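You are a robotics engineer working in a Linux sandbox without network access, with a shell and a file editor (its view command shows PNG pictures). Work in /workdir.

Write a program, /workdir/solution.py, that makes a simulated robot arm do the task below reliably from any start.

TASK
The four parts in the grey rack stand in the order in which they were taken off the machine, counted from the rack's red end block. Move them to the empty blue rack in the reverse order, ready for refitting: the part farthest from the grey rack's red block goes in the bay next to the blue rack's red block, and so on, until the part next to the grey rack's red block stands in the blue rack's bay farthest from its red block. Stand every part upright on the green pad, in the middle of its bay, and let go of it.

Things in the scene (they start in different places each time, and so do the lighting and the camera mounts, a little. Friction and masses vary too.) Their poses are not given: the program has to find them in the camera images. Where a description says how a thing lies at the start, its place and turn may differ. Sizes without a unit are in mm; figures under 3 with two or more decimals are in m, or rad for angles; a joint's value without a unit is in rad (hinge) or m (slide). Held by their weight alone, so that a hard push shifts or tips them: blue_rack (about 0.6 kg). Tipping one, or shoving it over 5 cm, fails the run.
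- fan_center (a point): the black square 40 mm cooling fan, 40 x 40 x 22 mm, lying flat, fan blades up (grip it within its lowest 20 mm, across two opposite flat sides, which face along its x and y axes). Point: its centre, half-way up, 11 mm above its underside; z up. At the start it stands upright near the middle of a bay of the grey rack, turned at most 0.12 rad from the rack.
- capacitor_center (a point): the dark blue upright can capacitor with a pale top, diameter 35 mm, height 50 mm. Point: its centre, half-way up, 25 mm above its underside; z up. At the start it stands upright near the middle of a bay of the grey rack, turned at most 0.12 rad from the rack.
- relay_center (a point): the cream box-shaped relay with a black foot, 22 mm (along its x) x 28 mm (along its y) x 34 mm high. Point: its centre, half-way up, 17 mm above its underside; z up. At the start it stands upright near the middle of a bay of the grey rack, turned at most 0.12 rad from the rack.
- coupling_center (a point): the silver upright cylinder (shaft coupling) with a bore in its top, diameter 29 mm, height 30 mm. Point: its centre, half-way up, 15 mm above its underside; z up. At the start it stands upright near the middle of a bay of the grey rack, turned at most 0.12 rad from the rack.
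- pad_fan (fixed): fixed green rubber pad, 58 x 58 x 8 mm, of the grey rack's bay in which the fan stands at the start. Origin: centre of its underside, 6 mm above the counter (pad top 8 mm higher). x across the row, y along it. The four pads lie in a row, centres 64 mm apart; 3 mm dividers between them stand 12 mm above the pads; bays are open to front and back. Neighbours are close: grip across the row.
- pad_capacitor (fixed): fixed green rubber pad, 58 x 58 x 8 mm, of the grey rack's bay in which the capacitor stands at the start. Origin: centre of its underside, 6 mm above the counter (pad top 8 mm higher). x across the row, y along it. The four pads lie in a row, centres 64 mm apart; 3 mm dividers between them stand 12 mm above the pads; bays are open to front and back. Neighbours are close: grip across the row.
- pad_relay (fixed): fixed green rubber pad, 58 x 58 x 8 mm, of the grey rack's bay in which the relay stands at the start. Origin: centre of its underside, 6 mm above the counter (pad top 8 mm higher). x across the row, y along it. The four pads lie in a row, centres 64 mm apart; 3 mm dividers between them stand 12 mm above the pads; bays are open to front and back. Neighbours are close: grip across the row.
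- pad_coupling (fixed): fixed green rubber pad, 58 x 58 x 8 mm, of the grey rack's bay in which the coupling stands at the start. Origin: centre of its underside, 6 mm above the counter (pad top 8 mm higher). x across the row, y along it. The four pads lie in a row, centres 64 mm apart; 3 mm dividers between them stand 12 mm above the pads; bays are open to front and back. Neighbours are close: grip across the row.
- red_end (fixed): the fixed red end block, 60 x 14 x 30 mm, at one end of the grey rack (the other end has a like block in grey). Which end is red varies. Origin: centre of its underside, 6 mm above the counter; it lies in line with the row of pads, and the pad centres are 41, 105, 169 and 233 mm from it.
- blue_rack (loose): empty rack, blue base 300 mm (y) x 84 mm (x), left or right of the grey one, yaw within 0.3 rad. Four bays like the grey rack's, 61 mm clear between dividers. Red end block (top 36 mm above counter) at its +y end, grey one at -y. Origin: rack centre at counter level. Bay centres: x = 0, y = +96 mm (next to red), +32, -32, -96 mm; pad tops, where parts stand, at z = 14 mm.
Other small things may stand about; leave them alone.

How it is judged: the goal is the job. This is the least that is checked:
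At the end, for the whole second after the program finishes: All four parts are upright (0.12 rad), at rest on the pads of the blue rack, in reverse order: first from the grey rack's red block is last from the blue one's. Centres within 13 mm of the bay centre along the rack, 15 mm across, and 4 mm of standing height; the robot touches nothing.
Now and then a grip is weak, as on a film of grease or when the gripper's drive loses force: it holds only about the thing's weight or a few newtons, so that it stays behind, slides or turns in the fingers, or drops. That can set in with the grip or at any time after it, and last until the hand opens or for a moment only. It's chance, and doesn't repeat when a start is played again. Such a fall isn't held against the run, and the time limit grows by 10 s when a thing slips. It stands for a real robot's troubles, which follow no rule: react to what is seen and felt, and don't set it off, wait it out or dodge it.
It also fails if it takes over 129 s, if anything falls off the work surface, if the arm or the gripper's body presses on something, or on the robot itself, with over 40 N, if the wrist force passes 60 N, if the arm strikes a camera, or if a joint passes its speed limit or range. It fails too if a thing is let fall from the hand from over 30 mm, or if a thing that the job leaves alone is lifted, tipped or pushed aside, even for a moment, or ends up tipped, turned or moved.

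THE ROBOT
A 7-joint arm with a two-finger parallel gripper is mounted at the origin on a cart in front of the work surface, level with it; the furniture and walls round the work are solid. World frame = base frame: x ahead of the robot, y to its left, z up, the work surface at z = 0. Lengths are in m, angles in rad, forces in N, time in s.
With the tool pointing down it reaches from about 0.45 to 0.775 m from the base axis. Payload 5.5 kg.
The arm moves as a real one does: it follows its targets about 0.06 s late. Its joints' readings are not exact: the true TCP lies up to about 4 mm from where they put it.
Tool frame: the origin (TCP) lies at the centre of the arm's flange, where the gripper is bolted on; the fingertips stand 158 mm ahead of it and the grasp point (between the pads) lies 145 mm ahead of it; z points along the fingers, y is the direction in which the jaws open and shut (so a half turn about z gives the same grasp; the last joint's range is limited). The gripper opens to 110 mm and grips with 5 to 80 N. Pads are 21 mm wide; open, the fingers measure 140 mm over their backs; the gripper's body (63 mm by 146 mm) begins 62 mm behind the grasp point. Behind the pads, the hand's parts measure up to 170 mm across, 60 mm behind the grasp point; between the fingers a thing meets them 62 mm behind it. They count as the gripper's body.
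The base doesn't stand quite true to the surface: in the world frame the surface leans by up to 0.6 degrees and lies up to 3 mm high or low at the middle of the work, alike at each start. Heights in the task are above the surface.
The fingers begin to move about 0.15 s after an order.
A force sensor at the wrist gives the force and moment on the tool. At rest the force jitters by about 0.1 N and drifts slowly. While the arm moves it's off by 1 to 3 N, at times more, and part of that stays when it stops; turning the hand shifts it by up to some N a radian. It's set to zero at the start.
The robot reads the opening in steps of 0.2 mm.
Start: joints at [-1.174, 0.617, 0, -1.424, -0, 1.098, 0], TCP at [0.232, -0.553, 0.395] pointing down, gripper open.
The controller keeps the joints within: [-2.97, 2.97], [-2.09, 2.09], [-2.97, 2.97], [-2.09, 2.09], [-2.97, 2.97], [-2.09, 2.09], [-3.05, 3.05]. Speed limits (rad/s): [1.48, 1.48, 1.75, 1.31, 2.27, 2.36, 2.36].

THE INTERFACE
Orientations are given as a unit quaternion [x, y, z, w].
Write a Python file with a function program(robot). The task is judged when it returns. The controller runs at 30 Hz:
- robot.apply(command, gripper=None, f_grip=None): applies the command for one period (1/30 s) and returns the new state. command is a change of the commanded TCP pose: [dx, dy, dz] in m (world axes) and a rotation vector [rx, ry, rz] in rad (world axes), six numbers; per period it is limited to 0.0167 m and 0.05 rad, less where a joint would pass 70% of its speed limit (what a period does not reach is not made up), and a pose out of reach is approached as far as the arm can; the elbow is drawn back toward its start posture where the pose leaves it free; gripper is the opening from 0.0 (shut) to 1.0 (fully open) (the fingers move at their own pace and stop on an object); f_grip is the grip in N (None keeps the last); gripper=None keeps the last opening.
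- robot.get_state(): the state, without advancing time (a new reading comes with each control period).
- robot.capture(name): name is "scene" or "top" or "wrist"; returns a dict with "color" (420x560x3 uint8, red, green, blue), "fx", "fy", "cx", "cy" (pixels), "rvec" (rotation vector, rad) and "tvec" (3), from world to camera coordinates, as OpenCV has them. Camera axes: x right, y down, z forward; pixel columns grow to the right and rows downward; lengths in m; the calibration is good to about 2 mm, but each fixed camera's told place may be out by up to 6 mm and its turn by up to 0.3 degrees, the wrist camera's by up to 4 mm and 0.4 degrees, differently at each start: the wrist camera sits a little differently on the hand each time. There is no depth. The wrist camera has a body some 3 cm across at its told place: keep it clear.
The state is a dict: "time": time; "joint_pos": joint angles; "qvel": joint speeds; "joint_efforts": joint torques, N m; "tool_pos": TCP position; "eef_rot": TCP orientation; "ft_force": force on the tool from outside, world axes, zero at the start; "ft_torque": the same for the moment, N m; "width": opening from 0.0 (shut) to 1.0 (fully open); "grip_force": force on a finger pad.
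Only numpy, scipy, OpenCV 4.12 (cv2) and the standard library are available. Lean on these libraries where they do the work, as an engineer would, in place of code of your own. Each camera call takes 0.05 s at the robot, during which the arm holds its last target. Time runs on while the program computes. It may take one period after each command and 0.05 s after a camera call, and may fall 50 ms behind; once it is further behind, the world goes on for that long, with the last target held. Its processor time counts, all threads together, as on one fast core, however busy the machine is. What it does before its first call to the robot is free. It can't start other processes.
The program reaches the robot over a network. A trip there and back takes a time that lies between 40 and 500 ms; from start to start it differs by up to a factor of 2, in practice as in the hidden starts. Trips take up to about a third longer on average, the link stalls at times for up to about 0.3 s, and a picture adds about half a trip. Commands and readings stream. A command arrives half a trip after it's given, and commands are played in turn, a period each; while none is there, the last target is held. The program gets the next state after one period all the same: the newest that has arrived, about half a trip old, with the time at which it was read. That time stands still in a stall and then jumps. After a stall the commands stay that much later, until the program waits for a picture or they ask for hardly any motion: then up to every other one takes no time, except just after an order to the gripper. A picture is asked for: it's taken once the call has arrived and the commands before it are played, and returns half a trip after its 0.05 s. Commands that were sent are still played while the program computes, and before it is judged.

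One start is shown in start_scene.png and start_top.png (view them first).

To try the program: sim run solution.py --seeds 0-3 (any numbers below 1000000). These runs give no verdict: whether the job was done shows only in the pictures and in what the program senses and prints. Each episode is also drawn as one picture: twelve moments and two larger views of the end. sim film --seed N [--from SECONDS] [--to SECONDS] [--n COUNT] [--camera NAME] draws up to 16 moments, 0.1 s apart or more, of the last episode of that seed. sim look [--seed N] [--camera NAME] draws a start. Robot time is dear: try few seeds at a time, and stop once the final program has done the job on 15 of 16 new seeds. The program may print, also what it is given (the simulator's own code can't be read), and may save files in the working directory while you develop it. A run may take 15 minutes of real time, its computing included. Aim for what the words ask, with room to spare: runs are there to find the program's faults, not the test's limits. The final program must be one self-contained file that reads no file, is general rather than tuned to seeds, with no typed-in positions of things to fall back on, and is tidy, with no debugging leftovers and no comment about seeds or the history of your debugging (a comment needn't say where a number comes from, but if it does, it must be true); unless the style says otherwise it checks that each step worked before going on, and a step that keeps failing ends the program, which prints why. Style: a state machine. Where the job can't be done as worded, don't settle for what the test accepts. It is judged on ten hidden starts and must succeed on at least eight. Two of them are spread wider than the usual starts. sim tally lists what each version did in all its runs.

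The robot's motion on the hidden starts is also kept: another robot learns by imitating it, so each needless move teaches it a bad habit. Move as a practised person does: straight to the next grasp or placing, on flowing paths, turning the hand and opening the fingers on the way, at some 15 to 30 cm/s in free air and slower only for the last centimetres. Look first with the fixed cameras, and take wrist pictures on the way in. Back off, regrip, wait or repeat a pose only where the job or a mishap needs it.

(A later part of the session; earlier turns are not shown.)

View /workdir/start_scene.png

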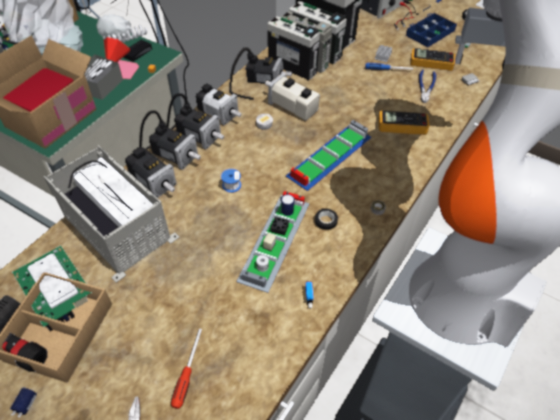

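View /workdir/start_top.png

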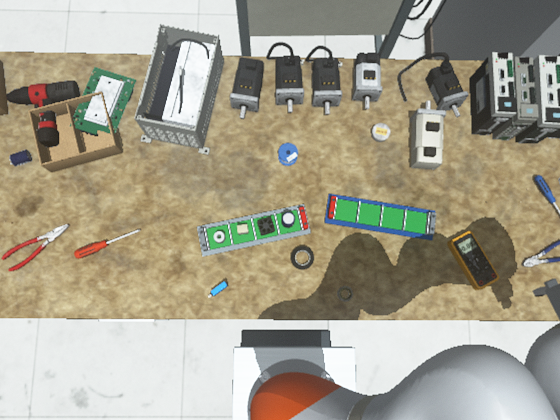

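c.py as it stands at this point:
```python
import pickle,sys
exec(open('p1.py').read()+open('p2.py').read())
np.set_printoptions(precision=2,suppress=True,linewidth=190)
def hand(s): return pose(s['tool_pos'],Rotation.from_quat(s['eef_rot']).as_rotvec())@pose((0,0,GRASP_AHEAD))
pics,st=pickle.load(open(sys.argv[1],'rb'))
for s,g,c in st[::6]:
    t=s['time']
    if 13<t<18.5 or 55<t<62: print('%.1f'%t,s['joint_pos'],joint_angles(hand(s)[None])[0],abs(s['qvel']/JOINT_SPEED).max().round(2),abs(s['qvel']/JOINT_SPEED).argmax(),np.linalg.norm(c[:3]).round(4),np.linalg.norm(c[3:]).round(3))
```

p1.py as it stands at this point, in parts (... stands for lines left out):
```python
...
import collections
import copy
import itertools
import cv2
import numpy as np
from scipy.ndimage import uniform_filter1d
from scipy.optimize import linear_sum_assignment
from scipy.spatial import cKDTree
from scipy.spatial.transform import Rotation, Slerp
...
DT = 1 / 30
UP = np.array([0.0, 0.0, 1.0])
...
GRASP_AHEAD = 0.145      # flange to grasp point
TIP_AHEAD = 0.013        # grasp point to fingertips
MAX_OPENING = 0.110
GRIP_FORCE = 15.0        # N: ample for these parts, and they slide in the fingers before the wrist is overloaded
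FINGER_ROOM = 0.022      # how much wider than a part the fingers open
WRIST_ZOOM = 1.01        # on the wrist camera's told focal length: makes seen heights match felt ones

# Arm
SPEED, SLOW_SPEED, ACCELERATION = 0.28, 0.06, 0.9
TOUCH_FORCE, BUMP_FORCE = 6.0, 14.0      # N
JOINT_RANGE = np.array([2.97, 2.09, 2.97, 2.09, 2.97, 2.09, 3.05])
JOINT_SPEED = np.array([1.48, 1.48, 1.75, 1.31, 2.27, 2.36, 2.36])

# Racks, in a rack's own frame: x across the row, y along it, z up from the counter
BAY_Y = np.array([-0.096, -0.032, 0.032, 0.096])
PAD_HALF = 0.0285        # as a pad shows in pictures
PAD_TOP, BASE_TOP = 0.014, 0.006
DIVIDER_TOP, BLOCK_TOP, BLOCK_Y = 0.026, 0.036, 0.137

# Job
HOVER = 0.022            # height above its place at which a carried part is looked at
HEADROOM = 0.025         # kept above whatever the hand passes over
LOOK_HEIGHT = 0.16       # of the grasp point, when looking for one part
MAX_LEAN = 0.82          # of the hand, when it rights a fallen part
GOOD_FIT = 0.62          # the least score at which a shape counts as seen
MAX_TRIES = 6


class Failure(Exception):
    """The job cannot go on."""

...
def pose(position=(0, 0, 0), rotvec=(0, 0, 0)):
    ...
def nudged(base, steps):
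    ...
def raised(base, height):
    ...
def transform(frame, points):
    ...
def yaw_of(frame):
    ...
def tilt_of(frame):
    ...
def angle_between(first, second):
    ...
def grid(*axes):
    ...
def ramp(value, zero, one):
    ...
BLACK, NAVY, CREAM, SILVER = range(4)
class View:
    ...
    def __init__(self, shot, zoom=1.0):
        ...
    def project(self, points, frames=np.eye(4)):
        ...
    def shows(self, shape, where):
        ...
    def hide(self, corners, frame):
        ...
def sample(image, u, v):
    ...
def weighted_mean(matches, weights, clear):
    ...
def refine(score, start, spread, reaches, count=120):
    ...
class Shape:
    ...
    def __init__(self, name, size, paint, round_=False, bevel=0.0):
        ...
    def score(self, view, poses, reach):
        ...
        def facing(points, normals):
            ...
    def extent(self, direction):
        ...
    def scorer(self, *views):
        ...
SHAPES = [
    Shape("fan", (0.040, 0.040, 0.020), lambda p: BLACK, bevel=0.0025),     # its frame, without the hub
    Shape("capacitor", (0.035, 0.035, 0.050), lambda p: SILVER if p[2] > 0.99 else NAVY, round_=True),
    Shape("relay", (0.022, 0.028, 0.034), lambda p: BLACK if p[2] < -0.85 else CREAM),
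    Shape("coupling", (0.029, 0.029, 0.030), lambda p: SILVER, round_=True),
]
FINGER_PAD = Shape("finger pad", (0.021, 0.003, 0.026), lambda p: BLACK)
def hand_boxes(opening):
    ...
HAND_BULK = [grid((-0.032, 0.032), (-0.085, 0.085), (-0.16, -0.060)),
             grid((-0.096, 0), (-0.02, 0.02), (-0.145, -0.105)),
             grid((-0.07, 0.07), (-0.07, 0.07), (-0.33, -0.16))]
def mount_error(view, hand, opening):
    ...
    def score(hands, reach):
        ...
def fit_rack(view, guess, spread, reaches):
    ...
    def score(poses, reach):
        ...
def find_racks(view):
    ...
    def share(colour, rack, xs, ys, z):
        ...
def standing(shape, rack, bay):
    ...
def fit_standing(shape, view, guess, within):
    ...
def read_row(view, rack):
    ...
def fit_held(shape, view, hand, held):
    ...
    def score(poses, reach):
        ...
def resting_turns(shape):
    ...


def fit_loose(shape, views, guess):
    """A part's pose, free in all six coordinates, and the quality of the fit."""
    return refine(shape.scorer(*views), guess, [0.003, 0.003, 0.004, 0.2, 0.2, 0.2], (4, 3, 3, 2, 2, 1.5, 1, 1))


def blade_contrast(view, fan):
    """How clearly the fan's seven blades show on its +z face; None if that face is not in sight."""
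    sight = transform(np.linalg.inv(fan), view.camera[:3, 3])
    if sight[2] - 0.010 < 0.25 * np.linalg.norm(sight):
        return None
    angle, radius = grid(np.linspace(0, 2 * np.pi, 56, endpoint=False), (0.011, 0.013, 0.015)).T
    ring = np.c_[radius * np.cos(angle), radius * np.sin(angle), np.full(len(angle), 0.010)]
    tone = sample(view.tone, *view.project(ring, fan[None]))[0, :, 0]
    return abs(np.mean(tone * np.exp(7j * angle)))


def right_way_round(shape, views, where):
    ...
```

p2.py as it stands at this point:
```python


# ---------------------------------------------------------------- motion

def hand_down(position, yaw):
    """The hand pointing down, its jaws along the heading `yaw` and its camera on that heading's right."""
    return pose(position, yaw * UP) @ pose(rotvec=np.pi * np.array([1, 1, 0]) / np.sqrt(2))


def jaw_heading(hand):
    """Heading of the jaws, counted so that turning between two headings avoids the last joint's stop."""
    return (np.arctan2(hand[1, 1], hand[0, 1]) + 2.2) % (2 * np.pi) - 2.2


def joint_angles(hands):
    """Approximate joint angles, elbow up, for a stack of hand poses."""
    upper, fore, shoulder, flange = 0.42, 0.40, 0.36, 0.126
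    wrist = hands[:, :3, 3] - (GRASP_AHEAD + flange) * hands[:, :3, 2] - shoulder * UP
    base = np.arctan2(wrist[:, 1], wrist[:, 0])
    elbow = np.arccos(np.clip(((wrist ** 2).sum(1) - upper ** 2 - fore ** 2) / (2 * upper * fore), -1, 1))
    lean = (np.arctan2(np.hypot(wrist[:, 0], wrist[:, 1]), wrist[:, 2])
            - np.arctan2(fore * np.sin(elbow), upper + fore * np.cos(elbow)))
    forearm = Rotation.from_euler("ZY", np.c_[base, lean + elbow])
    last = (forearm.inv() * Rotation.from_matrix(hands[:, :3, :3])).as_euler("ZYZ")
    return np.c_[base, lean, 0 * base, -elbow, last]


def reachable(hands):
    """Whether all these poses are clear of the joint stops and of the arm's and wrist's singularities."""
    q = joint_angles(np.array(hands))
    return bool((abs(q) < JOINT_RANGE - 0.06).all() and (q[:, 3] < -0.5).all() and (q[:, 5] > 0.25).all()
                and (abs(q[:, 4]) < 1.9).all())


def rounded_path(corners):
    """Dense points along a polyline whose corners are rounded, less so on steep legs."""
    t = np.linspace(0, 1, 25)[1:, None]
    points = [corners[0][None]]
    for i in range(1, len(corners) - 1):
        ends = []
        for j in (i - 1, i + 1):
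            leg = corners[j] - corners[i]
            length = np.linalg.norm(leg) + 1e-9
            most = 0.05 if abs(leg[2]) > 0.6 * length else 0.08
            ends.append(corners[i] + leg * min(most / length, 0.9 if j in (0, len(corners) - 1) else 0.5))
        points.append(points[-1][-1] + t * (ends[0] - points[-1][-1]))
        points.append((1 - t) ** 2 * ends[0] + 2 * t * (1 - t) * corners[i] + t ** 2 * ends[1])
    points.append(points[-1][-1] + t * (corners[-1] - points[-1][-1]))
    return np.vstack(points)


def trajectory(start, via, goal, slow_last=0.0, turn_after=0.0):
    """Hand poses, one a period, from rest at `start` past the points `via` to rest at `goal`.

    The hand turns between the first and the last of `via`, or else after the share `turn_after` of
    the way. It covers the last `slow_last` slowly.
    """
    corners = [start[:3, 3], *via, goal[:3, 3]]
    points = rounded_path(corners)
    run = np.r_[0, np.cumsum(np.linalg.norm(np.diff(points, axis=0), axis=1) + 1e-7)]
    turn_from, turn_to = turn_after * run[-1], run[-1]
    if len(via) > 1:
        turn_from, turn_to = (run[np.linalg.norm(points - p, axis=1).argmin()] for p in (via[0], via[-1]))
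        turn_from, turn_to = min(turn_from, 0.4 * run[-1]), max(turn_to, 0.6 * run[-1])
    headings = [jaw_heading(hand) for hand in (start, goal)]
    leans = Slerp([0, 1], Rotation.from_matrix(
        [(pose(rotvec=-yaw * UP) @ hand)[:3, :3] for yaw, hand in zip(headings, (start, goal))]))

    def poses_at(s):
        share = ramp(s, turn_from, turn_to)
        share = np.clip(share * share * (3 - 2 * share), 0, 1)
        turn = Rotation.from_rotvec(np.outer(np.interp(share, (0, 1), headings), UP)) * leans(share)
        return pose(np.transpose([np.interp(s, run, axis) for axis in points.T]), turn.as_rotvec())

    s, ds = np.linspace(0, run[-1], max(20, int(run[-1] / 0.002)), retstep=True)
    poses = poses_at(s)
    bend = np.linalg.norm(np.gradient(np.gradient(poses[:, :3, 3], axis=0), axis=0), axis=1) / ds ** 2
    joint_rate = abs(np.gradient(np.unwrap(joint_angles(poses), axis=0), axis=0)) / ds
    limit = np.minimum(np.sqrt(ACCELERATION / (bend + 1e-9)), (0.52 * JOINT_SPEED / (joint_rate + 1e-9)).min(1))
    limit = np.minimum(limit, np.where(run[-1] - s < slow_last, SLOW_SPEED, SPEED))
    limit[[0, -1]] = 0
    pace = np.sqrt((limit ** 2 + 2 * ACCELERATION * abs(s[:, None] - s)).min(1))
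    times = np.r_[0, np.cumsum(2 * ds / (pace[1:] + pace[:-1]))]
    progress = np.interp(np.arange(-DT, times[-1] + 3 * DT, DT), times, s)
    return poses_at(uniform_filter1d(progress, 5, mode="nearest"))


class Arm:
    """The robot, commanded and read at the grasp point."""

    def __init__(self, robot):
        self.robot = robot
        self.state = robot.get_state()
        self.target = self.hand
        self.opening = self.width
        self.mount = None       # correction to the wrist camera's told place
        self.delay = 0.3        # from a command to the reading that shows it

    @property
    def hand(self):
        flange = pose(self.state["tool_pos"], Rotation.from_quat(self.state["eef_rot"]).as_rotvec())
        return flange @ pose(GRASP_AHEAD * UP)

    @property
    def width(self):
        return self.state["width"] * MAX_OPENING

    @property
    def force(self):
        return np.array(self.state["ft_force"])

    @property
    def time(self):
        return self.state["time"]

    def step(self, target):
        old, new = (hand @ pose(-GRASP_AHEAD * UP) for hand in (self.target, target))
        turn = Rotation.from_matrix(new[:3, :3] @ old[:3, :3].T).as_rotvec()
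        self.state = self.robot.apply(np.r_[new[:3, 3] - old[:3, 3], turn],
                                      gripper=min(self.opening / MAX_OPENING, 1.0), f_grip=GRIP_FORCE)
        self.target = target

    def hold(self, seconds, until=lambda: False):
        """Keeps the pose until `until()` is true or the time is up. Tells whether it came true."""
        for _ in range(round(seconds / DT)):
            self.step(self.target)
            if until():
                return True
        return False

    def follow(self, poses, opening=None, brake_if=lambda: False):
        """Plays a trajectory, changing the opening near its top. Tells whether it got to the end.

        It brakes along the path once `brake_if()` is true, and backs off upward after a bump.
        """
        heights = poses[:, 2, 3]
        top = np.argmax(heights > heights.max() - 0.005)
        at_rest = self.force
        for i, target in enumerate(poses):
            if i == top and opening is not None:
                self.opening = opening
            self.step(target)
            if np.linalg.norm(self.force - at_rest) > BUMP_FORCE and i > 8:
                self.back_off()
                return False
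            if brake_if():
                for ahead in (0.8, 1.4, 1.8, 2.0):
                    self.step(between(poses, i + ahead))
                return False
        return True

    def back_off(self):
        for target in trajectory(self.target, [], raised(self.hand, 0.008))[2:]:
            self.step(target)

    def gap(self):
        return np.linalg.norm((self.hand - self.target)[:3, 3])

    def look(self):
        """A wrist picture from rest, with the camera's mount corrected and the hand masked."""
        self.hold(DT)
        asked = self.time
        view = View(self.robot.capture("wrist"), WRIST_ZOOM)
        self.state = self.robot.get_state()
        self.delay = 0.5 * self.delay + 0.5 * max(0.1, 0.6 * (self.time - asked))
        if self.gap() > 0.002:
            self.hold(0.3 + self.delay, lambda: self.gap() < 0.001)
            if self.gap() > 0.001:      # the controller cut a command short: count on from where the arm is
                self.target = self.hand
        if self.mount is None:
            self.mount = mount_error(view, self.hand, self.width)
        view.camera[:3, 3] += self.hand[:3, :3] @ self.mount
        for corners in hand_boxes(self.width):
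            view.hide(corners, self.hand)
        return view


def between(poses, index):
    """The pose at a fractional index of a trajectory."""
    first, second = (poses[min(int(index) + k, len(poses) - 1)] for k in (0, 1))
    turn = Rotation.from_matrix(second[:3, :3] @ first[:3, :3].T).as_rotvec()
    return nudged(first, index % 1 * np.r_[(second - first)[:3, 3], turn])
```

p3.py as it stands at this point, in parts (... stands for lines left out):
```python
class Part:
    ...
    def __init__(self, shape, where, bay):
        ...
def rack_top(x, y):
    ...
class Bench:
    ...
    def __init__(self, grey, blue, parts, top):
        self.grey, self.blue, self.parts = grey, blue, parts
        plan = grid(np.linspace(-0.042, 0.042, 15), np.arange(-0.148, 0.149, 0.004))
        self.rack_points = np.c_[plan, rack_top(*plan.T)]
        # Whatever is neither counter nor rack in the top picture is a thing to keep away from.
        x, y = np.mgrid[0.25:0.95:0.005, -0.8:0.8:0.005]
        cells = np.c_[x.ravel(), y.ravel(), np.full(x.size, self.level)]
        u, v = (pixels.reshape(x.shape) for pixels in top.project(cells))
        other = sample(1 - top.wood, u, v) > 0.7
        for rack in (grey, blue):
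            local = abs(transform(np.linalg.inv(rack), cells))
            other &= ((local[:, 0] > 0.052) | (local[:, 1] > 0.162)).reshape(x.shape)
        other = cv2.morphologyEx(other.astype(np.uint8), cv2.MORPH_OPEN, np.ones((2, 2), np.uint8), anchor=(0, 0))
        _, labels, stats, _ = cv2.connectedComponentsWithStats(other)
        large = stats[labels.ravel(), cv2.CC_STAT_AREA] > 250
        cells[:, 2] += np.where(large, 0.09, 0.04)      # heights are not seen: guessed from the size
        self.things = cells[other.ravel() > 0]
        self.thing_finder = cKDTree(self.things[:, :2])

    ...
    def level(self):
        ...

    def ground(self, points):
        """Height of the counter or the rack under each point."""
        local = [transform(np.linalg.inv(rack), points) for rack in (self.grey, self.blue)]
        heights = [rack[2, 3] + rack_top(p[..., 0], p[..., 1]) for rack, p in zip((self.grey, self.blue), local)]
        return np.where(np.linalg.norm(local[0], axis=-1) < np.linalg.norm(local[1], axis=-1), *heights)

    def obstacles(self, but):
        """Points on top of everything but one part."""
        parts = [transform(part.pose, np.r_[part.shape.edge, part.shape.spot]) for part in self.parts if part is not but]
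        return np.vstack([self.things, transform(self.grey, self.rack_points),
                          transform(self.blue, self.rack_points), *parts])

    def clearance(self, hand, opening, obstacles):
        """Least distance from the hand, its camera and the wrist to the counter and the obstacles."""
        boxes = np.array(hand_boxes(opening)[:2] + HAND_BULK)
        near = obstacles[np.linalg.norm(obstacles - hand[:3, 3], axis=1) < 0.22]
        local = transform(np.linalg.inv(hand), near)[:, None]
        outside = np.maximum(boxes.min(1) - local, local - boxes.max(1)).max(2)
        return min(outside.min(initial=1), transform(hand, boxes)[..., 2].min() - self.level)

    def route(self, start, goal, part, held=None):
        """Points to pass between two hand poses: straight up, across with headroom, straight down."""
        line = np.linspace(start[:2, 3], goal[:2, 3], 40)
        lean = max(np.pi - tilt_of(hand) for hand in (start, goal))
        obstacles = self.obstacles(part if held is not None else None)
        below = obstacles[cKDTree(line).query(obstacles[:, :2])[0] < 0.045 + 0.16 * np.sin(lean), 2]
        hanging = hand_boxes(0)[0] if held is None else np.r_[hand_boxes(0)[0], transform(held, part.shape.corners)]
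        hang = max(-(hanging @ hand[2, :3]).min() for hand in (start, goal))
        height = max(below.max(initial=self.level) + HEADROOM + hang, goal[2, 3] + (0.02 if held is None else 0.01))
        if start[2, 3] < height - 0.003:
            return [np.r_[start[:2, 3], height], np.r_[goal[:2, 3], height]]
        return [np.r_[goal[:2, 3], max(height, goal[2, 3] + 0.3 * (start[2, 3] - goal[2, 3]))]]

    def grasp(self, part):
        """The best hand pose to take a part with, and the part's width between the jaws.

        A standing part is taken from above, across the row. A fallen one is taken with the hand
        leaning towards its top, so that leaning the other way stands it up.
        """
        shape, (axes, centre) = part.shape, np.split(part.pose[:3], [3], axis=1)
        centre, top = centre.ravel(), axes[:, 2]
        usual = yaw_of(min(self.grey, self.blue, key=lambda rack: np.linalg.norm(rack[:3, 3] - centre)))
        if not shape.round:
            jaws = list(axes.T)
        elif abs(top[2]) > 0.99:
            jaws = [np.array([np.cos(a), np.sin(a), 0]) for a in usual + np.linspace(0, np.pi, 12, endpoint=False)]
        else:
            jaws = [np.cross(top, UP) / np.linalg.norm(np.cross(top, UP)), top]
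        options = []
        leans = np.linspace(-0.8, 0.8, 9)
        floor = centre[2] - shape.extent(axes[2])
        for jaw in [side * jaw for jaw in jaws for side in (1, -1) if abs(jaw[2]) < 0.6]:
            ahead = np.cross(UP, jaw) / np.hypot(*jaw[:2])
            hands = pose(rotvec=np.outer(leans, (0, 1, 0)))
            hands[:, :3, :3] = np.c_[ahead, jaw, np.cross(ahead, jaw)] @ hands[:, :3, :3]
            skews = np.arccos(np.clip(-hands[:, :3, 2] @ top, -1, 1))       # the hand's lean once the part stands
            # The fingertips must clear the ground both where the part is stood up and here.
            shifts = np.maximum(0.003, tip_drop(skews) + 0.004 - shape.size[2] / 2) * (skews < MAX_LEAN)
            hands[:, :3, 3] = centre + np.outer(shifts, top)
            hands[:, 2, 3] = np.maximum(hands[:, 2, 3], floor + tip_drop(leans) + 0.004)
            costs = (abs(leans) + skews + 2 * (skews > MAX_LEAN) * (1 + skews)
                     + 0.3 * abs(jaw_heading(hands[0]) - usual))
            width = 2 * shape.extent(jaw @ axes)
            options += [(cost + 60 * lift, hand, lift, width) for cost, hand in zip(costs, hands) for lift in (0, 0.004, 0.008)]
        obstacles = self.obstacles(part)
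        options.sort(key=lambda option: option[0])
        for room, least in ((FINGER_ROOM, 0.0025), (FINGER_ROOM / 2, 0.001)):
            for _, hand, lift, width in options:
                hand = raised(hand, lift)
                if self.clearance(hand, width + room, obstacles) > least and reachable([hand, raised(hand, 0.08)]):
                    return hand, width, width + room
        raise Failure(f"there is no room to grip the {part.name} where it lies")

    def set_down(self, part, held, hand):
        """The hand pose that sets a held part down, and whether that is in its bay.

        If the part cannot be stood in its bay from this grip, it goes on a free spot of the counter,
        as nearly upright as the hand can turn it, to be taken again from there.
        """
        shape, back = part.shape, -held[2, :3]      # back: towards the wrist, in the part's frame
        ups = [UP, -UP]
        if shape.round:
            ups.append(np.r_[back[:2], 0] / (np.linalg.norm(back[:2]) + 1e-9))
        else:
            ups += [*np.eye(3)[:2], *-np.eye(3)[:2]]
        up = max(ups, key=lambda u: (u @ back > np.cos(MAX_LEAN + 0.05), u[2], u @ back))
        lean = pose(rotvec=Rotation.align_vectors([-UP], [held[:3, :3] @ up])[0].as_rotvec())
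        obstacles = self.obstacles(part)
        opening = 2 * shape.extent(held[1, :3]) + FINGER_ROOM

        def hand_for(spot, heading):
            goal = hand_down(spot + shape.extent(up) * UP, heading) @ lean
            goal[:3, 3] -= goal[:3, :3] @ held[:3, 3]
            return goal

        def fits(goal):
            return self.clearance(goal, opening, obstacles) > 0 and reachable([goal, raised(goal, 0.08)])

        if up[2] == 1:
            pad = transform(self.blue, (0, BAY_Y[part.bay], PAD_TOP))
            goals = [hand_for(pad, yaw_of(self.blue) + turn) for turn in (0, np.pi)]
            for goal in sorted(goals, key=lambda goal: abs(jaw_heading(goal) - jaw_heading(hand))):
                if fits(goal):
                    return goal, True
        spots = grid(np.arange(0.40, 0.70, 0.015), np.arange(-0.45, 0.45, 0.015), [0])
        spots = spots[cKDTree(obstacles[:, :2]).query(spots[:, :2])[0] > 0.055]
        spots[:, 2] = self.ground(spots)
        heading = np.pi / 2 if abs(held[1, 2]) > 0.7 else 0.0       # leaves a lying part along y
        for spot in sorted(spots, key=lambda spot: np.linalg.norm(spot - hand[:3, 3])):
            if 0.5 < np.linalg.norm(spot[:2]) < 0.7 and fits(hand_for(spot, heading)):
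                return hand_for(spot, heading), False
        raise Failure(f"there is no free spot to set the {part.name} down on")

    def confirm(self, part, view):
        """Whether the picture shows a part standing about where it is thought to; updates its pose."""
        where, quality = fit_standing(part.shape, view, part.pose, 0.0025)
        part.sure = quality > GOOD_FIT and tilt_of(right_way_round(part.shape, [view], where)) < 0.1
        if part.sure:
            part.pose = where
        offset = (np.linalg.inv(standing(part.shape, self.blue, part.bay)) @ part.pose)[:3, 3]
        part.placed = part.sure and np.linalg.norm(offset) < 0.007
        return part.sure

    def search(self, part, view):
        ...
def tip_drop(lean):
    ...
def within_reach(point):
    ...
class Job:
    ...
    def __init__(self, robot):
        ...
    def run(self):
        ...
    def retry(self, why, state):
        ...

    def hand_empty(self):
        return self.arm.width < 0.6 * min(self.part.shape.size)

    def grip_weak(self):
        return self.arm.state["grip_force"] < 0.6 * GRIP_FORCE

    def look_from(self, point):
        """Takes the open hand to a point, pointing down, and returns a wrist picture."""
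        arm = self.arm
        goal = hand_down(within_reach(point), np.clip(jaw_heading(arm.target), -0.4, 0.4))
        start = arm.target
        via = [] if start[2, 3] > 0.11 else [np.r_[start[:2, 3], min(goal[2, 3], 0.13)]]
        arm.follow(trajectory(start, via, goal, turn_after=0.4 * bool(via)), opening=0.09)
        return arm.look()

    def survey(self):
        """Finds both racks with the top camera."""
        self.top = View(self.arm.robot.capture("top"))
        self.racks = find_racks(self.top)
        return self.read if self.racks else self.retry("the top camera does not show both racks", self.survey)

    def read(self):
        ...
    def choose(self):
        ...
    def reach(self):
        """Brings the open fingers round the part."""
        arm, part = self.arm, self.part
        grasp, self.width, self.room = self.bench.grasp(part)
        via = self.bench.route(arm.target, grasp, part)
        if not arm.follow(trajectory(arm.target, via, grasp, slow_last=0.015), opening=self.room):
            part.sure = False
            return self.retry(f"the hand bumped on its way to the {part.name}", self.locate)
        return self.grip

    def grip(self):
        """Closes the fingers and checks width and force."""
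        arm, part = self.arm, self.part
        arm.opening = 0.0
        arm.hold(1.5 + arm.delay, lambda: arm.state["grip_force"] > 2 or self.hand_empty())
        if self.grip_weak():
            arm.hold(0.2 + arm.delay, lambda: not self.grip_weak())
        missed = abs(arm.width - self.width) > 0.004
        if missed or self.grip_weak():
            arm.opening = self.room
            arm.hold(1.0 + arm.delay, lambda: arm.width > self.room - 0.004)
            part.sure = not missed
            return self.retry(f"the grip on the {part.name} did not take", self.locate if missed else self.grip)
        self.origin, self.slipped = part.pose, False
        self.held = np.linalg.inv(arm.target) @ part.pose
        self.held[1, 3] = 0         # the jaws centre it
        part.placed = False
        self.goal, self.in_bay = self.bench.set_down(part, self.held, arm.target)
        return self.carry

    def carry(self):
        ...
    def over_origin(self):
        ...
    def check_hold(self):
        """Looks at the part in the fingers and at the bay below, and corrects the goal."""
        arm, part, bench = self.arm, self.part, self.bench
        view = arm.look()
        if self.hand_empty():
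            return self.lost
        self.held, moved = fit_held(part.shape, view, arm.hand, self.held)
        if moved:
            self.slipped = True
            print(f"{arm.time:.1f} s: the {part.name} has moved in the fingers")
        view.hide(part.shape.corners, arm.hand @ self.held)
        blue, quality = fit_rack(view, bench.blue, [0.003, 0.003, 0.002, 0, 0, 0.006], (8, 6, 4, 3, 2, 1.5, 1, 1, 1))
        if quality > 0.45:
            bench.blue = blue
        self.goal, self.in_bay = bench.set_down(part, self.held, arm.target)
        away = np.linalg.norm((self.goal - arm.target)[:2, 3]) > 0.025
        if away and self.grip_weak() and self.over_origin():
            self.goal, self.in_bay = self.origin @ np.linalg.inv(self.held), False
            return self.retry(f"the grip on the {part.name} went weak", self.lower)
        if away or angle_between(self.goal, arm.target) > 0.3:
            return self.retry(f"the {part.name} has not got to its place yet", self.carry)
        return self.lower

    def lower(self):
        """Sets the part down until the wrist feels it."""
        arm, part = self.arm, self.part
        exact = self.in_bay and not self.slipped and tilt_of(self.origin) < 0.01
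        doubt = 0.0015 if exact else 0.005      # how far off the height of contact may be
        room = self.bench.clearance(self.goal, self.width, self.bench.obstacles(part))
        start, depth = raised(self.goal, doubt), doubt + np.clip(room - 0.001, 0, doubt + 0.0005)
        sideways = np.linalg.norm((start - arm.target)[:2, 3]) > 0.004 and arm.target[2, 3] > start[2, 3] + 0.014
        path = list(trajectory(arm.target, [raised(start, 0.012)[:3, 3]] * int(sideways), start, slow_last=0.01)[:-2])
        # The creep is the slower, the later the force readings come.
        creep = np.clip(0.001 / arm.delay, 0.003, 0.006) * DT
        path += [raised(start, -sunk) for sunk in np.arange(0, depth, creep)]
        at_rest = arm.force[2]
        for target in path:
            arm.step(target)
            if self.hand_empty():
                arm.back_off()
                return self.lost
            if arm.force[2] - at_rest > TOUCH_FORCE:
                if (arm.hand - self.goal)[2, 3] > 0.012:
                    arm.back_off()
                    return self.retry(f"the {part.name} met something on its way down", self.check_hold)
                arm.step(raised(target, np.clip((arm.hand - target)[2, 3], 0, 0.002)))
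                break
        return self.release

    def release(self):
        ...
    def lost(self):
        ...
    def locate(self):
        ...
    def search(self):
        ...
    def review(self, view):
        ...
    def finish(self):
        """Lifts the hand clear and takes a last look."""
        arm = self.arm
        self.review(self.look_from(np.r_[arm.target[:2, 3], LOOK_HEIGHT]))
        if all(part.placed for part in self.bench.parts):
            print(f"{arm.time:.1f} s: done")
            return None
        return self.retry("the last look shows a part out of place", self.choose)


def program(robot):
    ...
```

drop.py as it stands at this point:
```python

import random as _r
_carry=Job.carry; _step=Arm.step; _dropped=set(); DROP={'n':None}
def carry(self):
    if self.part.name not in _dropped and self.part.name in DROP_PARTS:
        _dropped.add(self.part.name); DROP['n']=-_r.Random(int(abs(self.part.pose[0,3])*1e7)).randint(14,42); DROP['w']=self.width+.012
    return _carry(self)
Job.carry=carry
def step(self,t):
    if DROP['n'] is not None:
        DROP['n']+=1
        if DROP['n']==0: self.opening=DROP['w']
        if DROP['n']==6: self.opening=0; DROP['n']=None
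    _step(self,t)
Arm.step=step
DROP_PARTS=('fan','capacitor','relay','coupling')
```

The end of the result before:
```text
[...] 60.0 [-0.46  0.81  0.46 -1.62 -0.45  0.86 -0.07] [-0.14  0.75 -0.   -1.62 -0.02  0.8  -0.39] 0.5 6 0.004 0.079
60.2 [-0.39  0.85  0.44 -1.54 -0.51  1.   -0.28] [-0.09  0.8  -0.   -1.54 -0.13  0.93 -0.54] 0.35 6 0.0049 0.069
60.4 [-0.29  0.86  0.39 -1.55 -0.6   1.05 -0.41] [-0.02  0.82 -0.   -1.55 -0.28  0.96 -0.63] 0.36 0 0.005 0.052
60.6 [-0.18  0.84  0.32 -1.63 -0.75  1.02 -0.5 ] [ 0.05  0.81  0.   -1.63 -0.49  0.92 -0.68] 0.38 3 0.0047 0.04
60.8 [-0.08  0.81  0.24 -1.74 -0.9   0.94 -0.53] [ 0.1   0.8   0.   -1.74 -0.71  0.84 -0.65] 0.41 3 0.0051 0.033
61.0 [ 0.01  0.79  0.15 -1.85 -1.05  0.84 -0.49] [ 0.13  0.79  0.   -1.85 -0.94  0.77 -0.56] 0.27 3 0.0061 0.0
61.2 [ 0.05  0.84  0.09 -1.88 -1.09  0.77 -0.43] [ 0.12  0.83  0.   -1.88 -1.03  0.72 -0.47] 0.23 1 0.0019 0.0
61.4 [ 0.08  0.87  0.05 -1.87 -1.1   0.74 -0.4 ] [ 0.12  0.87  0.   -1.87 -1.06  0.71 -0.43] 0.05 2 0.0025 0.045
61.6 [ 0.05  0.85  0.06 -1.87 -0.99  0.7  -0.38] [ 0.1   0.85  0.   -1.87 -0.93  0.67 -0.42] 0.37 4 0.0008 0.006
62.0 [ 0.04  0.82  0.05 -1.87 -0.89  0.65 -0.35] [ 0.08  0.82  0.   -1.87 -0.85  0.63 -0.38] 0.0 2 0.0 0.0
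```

```bash
cd /workdir; cat > c.py <<'E'
import pickle,glob
exec(open('p1.py').read())
d=pickle.load(open(glob.glob('d/p_*')[0],'rb'))
P=[]
for n in('top','scene'):
    v=View(d[n]);P.append(v.intrinsics@np.linalg.inv(v.camera)[:3])
cv2.imwrite('m.png',np.hstack([cv2.resize(d['top']['color'][0:180,110:290,::-1],None,fx=4,fy=4),cv2.resize(d['scene']['color'][130:310,30:210,::-1],None,fx=4,fy=4)]))
for a,b in[((206,132),(122,262)),((135,119),(76,209)),((221,36),(109,157))]:
    X=cv2.triangulatePoints(P[0],P[1],np.array(a,float),np.array(b,float)).ravel();print(X[:3]/X[3])
E
python3 c.py
```

View /workdir/m.png

```text
[ 0.82340616  0.31241041 -0.1495741 ]
[0.71481711 0.41516688 0.26271527]
[0.93953708 0.20539749 0.13479628]
```

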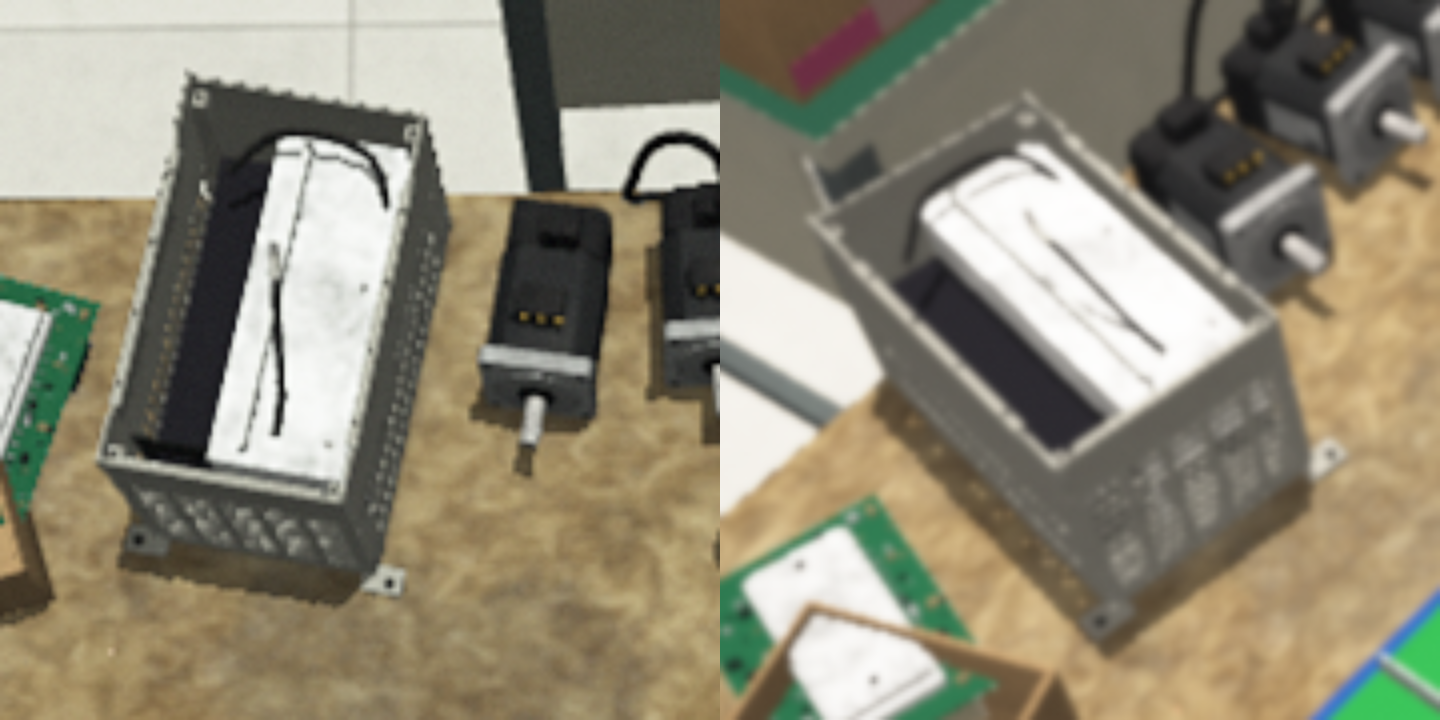

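```bash
cd /workdir; sed -i 's/for a,b in\[.*\]:/for a,b in[((196,124.5),(168.7,209)),((135,115),(114,246)),((216,29),(106,154))]:/' c.py; python3 c.py
python3 - <<'E'
def sub(s,a,b):
    assert a in s,a
    return s.replace(a,b)
def span(s,a,b,new):
    i=s.index(a); j=s.index(b,i); return s[:i]+new+s[j:]
s=open('p1.py').read()
s=sub(s,"TOUCH_FORCE, BUMP","TURN_SPEED, LEAN_SPEED = 1.0, 0.5      # rad/s\nTOUCH_FORCE, BUMP")
s=sub(s,"MAX_LEAN = 0.82          # of the hand, when it rights a fallen part\n","MAX_LEAN = 0.85          # of the hand, when it rights a fallen part on the counter\nBAY_LEAN = 0.3           # of the hand, when it stands a part in a bay\n")
s=s[:s.index("def blade_contrast")]+'''def top_evidence(shape, view, where):
    """How much the +z face of the fan or the capacitor looks like its top, from 0 to 1; NaN if unseen."""
    height = shape.size[2] / 2
    sight = transform(np.linalg.inv(where), view.camera[:3, 3]) - height * UP
    if sight[2] < 0.22 * np.linalg.norm(sight):
        return np.nan
    angle, radius = grid(np.linspace(0, 2 * np.pi, 56, endpoint=False), shape.size[0] * np.array([0.28, 0.34])).T
    u, v = view.project(np.c_[radius * np.cos(angle), radius * np.sin(angle), np.full(len(angle), height)], where[None])
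    if sample(view.clear, u, v).mean() < 0.8:
        return np.nan
    if shape.name == "capacitor":
        return sample(view.paint, u, v)[..., SILVER].mean()
    blades = abs(np.mean(sample(view.tone, u, v)[0, :, 0] * np.exp(7j * angle)))     # it has seven
    return ramp(blades, 0.05, 0.25)


def right_way_round(shape, views, where):
    """`where` or the same pose end for end, whichever the pictures bear out."""
    ways = np.array([where, where @ pose(rotvec=(np.pi, 0, 0))])
    if shape.name == "relay":
        evidence = shape.scorer(*views)(ways, 1.5)
    elif shape.name == "coupling":      # its two ends look alike
        evidence = ways[:, 2, 2]
    else:
        evidence = [np.nansum([top_evidence(shape, view, way) - 0.35 for view in views]) for way in ways]
    return ways[np.argmax(evidence)]
'''
open('p1.py','w').write(s)

s=open('p2.py').read()
s=span(s,"    limit = np.minimum(np.sqrt(ACC","    limit[[0, -1]]",'''    turn_rate = np.linalg.norm(np.gradient(poses[:, :3, :3], axis=0), axis=(1, 2)) / np.sqrt(2) / ds
    lean_rate = np.linalg.norm(np.gradient(poses[:, :3, 2], axis=0), axis=1) / ds
    load = np.max([np.sqrt(bend / ACCELERATION), turn_rate / TURN_SPEED,
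                   (joint_rate / (0.52 * JOINT_SPEED)).max(1) + 0.5 * lean_rate / LEAN_SPEED,
                   1 / np.where(run[-1] - s < slow_last, SLOW_SPEED, SPEED)], 0)
    limit = 1 / np.maximum(load, lean_rate / LEAN_SPEED)
''')
s=sub(s,"changing the opening near its top","changing the opening once the hand has risen")
s=sub(s,"heights > heights.max() - 0.005)","heights > min(heights[0] + 0.03, heights.max() - 0.005))")
s=span(s,"    def gap(","        if self.mount is None",'''    def on_target(self, slack=1):
        return (np.linalg.norm((self.hand - self.target)[:3, 3]) < 0.001 * slack
                and angle_between(self.hand, self.target) < 0.005 * slack)

    def settle(self):
        """Waits for the arm to arrive. If the controller cut a command short, counts on from where it is."""
        if not self.hold(0.6 + 2 * self.delay, self.on_target):
            self.target = self.hand

    def look(self):
        """A wrist picture from rest, with the camera's mount corrected and the hand masked."""
        self.hold(DT)
        for _ in range(3):
            asked = self.time
            shot = self.robot.capture("wrist")
            self.state = self.robot.get_state()
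            self.delay = 0.5 * self.delay + 0.5 * max(0.1, 0.6 * (self.time - asked))
            if self.on_target(slack=2):
                break
            self.settle()
        view = View(shot, WRIST_ZOOM)
''')
open('p2.py','w').write(s)

s=open('p3.py').read()
s=span(s,"        large = stats","    @property\n    def level",'''        self.thing_finder = cKDTree(cells[other.ravel() > 0, :2])
        # Their heights are not seen: they are taken as walls, the higher the larger the thing.
        rim = (other > cv2.erode(other, np.ones((3, 3)))).ravel()
        height = np.where(stats[labels.ravel(), cv2.CC_STAT_AREA] > 250, 0.19, 0.055)
        self.things = np.vstack([cells[rim & (z < height)] + z * UP for z in np.arange(0.01, 0.19, 0.02)])

''')
s=span(s,"    def obstacles(","    def clearance",'''    def obstacles(self, but=None, things=True):
        """Points on the racks, on the parts but one, and on the other things."""
        points = [transform(rack, self.rack_points) for rack in (self.grey, self.blue)]
        points += [transform(part.pose, np.r_[part.shape.edge, part.shape.spot]) for part in self.parts if part is not but]
        return np.vstack(points + [self.things] * things)

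    def in_a_bay(self, part):
        return tilt_of(part.pose) < 0.1 and self.ground(part.pose[:3, 3]) > self.level + 0.009

''')
s=sub(s,"axis=1) < 0.22]","axis=1) < 0.35]")
s=sub(s,'''        obstacles = self.obstacles(part)
        options.sort''','''        obstacles = self.obstacles(part, things=not self.in_a_bay(part))
        options.sort''')
s=sub(s,"tip_drop(skews) + 0.004 - shape","tip_drop(skews) + 0.004 + 0.003 * skews - shape")
s=sub(s,"floor + tip_drop(leans) + 0.004)","floor + tip_drop(leans) + 0.004 + 0.003 * abs(leans))")
s=sub(s,"            costs = (abs(leans) + skews + 2 * (skews > MAX_LEAN) * (1 + skews)\n","            costs = (0.6 * abs(leans) + skews + 2 * (skews > MAX_LEAN) + (skews > MAX_LEAN + np.pi / 2)\n")
s=sub(s,"np.cos(MAX_LEAN + 0.05)","np.cos(MAX_LEAN + 0.1)")
s=span(s,"        obstacles = self.obstacles(part)\n        opening = 2","    def confirm",'''        opening = 2 * shape.extent(held[1, :3]) + FINGER_ROOM

        def hand_for(spot, heading):
            goal = hand_down(spot + shape.extent(up) * UP, heading) @ lean
            goal[:3, 3] -= goal[:3, :3] @ held[:3, 3]
            return goal

        if up[2] == 1 and back[2] > np.cos(BAY_LEAN):
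            pad = transform(self.blue, (0, BAY_Y[part.bay], PAD_TOP))
            goal = hand_for(pad, yaw_of(self.blue))
            if self.clearance(goal, opening, self.obstacles(part, things=False)) > -0.002:
                return goal, True
        # A part left lying is laid along y, with room for the hand to lean over either of its ends.
        obstacles = self.obstacles(part)
        spots = grid(np.arange(0.40, 0.70, 0.015), np.arange(-0.42, 0.42, 0.015), [0])
        spots = spots[cKDTree(obstacles[:, :2]).query(spots[:, :2])[0] > 0.055]
        spots[:, 2] = self.ground(spots)
        for spot in sorted(spots, key=lambda spot: np.linalg.norm(spot - hand[:3, 3])):
            goal = hand_for(spot, np.pi / 2 if abs(held[1, 2]) > 0.7 else 0.0)
            needed = [goal] + [hand_down(spot + 0.022 * UP, 0) @ pose(rotvec=(0, angle, 0))
                               for angle in ((0,) if up[2] == 1 else (-0.8, 0, 0.8))]
            if reachable(needed) and all(self.clearance(h, opening, obstacles[obstacles[:, 2] > spot[2] + 0.003]) > 0
                                         for h in needed):
                return goal, False
        raise Failure(f"there is no free spot to set the {part.name} down on")

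''')
s=sub(s,'''        return min(outside.min(initial=1), transform(hand, boxes)[..., 2].min() - self.level)''','''        return min(outside.min(initial=1), transform(hand, boxes)[..., 2].min() - self.ground(hand[:3, 3] * [1, 1, 0] + [0, 0, 0]) * 0 - self.level)''') if False else s
s=span(s,"        goal = hand_down(within_reach","    def survey",'''        goal, obstacles = hand_down(within_reach(point), np.clip(jaw_heading(arm.target), -0.4, 0.4)), self.bench.obstacles()
        while self.bench.clearance(goal, opening, obstacles) < 0.02:
            goal = raised(goal, 0.02)
        start = arm.target
        low = start[2, 3] < 0.11 or tilt_of(start) < 3
        via = [np.r_[start[:2, 3], max(min(goal[2, 3], 0.13), start[2, 3])]] if low else []
        if np.linalg.norm((goal - start)[:2, 3]) < 0.003:
            via = []
        arm.follow(trajectory(start, via, goal, turn_after=0.4 * low), opening=opening)
        arm.hold(0.5, lambda: arm.width > opening - 0.02)
        return arm.look()

''')
s=sub(s,"def look_from(self, point):","def look_from(self, point, opening=0.09):")
s=sub(s,"self.review(self.look_from(np.r_[arm.target[:2, 3], LOOK_HEIGHT]))","self.review(self.look_from(np.r_[arm.target[:2, 3], LOOK_HEIGHT], self.room))")
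s=span(s,"        via = self.bench.route(arm.target, grasp, part)","            part.sure = False",'''        if tilt_of(grasp) < 3:      # leaning taxes the joints: make sure of the pose before going down
            above = raised(grasp, 0.05)
            arm.follow(trajectory(arm.target, self.bench.route(arm.target, above), above), opening=self.room)
            arm.settle()
            via = []
        else:
            via = self.bench.route(arm.target, grasp)
        if not arm.follow(trajectory(arm.target, via, grasp, slow_last=0.015), opening=self.room):
''')
s=sub(s,"def route(self, start, goal, part, held=None):","def route(self, start, goal, part=None, held=None):")
s=sub(s,'''        obstacles = self.obstacles(part if held is not None else None)
''','''        obstacles = self.obstacles(part)
''')
s=sub(s,'''straight up, across with headroom, straight down."""''','''up, across with headroom, and down.

        `part` is the part being carried, if any, and `held` its pose in the hand.
        """''')
s=span(s,"        arm.hold(1.5 + arm.delay","        missed =",'''        arm.hold(0.8 + 2 * arm.delay, lambda: arm.width < self.width + 0.004 and not self.grip_weak() or self.hand_empty())
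''')
s=sub(s,'''        self.held, moved = fit_held(part.shape, view, arm.hand, self.held)''','''        self.held, moved = fit_held(part.shape, view, arm.hand, self.held)''')
s=sub(s,'''        self.goal, self.in_bay = bench.set_down(part, self.held, arm.target)
        away''','''        self.goal, self.in_bay = bench.set_down(part, self.held, self.goal)
        away''')
s=sub(s,"def set_down(self, part, held, hand):","def set_down(self, part, held, near):").replace("spot - hand[:3, 3])","spot - near[:3, 3])")
s=sub(s,"it goes on a free spot of the counter,\n        as nearly upright as the hand can turn it, to be taken again from there.","it goes on the free spot of the counter\n        closest to `near`, as nearly upright as the hand can turn it, to be taken again from there.")
s=sub(s,"self.bench.obstacles(part))\n        start","self.bench.obstacles(part, things=False))\n        start")
open('p3.py','w').write(s)
s=open('drop.py').read().replace("DROP['n']==6","DROP['n']==4")
open('drop.py','w').write(s)
E
mv d/r_* old/; cat p1.py p2.py p3.py wrap.py drop.py > devdrop.py; sim run devdrop.py --seeds 8-9
```

```text
[0.68658874 0.26214182 0.15072713]
[0.71244887 0.41353413 0.15698654]
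[0.94304633 0.2132119  0.15322003]
seed 8: stopped at 17.26 s: the force at the wrist passed 60 N (17.26 s, 0.63 s of it while the program computed)
  peaks (forces smoothed over 0.04 s; joint_speed as a share of its limit): {'wrist_N': 63.78, 'joint_speed': 0.47}
  printed:
    from the grey rack's red block: capacitor, coupling, relay, fan
    8.1 s: the fan slipped out of the fingers
    13.2 s: the fan stands in its bay
    survey@0.0 read@0.0 choose@4.0 reach@4.0 grip@5.7 carry@6.0 check_hold@7.4 lower@7.6 lost@8.1 locate@8.1 choose@9.2 [fan [597. -51.  19.] tilt 0.00 axis [0. 0. 1.]] reach@9.2 grip@10.3 carry@10.6 check_hold@11.5 lower@11.8 release@12.7 [dz -0.1 F 14] choose@13.2 reach@13.2 grip@15.1 carry@15.4 delay 0.13
    [('fan', [-0.2, -0.2, -0.0]), ('relay', [-78.6, 316.6, 3.5]), ('coupling', [-93.2, 439.8, 3.5]), ('capacitor', [-105.7, 572.9, 3.5])]
    d/r_216663295.pkl
seed 9: ran (69.4 s, 4.67 s of it while the program computed)
  peaks (forces smoothed over 0.04 s; joint_speed as a share of its limit): {'wrist_N': 26.45, 'joint_speed': 0.51}
  printed:
    from the grey rack's red block: relay, fan, capacitor, coupling
    8.6 s: the coupling slipped out of the fingers
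    14.5 s: the coupling stands in its bay
    18.9 s: the capacitor slipped out of the fingers
    20.0 s: the capacitor is not in plain sight
    42.6 s: the capacitor stands in its bay
    47.0 s: the fan slipped out of the fingers
    53.0 s: the fan is not yet standing in its bay
    54.1 s: the fan is not where it was expected
    56.8 s: the fan is not where it was expected
    59.7 s: the fan is not where it was expected
    62.4 s: the fan is not where it was expected
    65.1 s: the fan is not where it was expected
    67.8 s: the fan is not where it was expected
    survey@0.0 read@0.0 choose@4.7 reach@4.7 grip@6.7 carry@7.0 lost@8.6 locate@8.6 choose@9.7 [coupling [556. 137.  24.] tilt 0.00 axis [0. 0. 1.]] reach@9.7 grip@11.1 carry@11.5 check_hold@12.7 lower@12.9 release@14.0 [dz -0.7 F -1] choose@14.5 reach@14.5 grip@16.9 carry@17.3 lost@18.9 locate@18.9 locate@20.0 choose@22.4 [capacitor [395.  17.  11.] tilt 1.59 axis [ 0.33 -0.95 -0.02]] reach@22.4 grip@25.4 carry@25.8 check_hold@30.5 lower@31.9 release@34.1 [dz -3.7 F 10] choose@34.6 [capacitor [430.  31.  22.] tilt 0.00 axis [-0.  0.  1.]] reach@34.6 grip@38.8 carry@39.2 check_hold@40.8 lower@41.1 release@42.0 [dz 1.1 F 15] choose@42.6 reach@42.6 grip@45.0 carry@45.4 lost@47.0 locate@47.0 choose@48.0 [fan [623.   9.   5.] tilt 0.00 axis [0. 0. 1.]] reach@48.0 grip@49.4 carry@49.8 check_hold@51.0 lower@51.2 release@52.5 [dz -1.0 F -1] choose@53.0 [fan [577. 159.  21.] tilt 0.00 axis [-0.  0.  1.]] locate@53.0 search@54.1 locate@55.5 search@56.8 locate@58.3 search@59.7 locate@61.1 search@62.4 locate@63.7 search@65.1 locate@66.5 delay 0.13
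    [('coupling', [-0.2, -1.5, 0.4]), ('capacitor', [-0.1, -1.4, 0.9]), ('fan', [0.7, 0.3, -3.7]), ('relay', [-108.9, -316.3, -2.2])]
    giving up: the fan is not where it was expected, 6 times
    d/r_216723235.pkl
seed 8 drawn, picture: /workdir/pics/film_16_8.png
seed 9 drawn, picture: /workdir/pics/film_16_9.png
2 run
```

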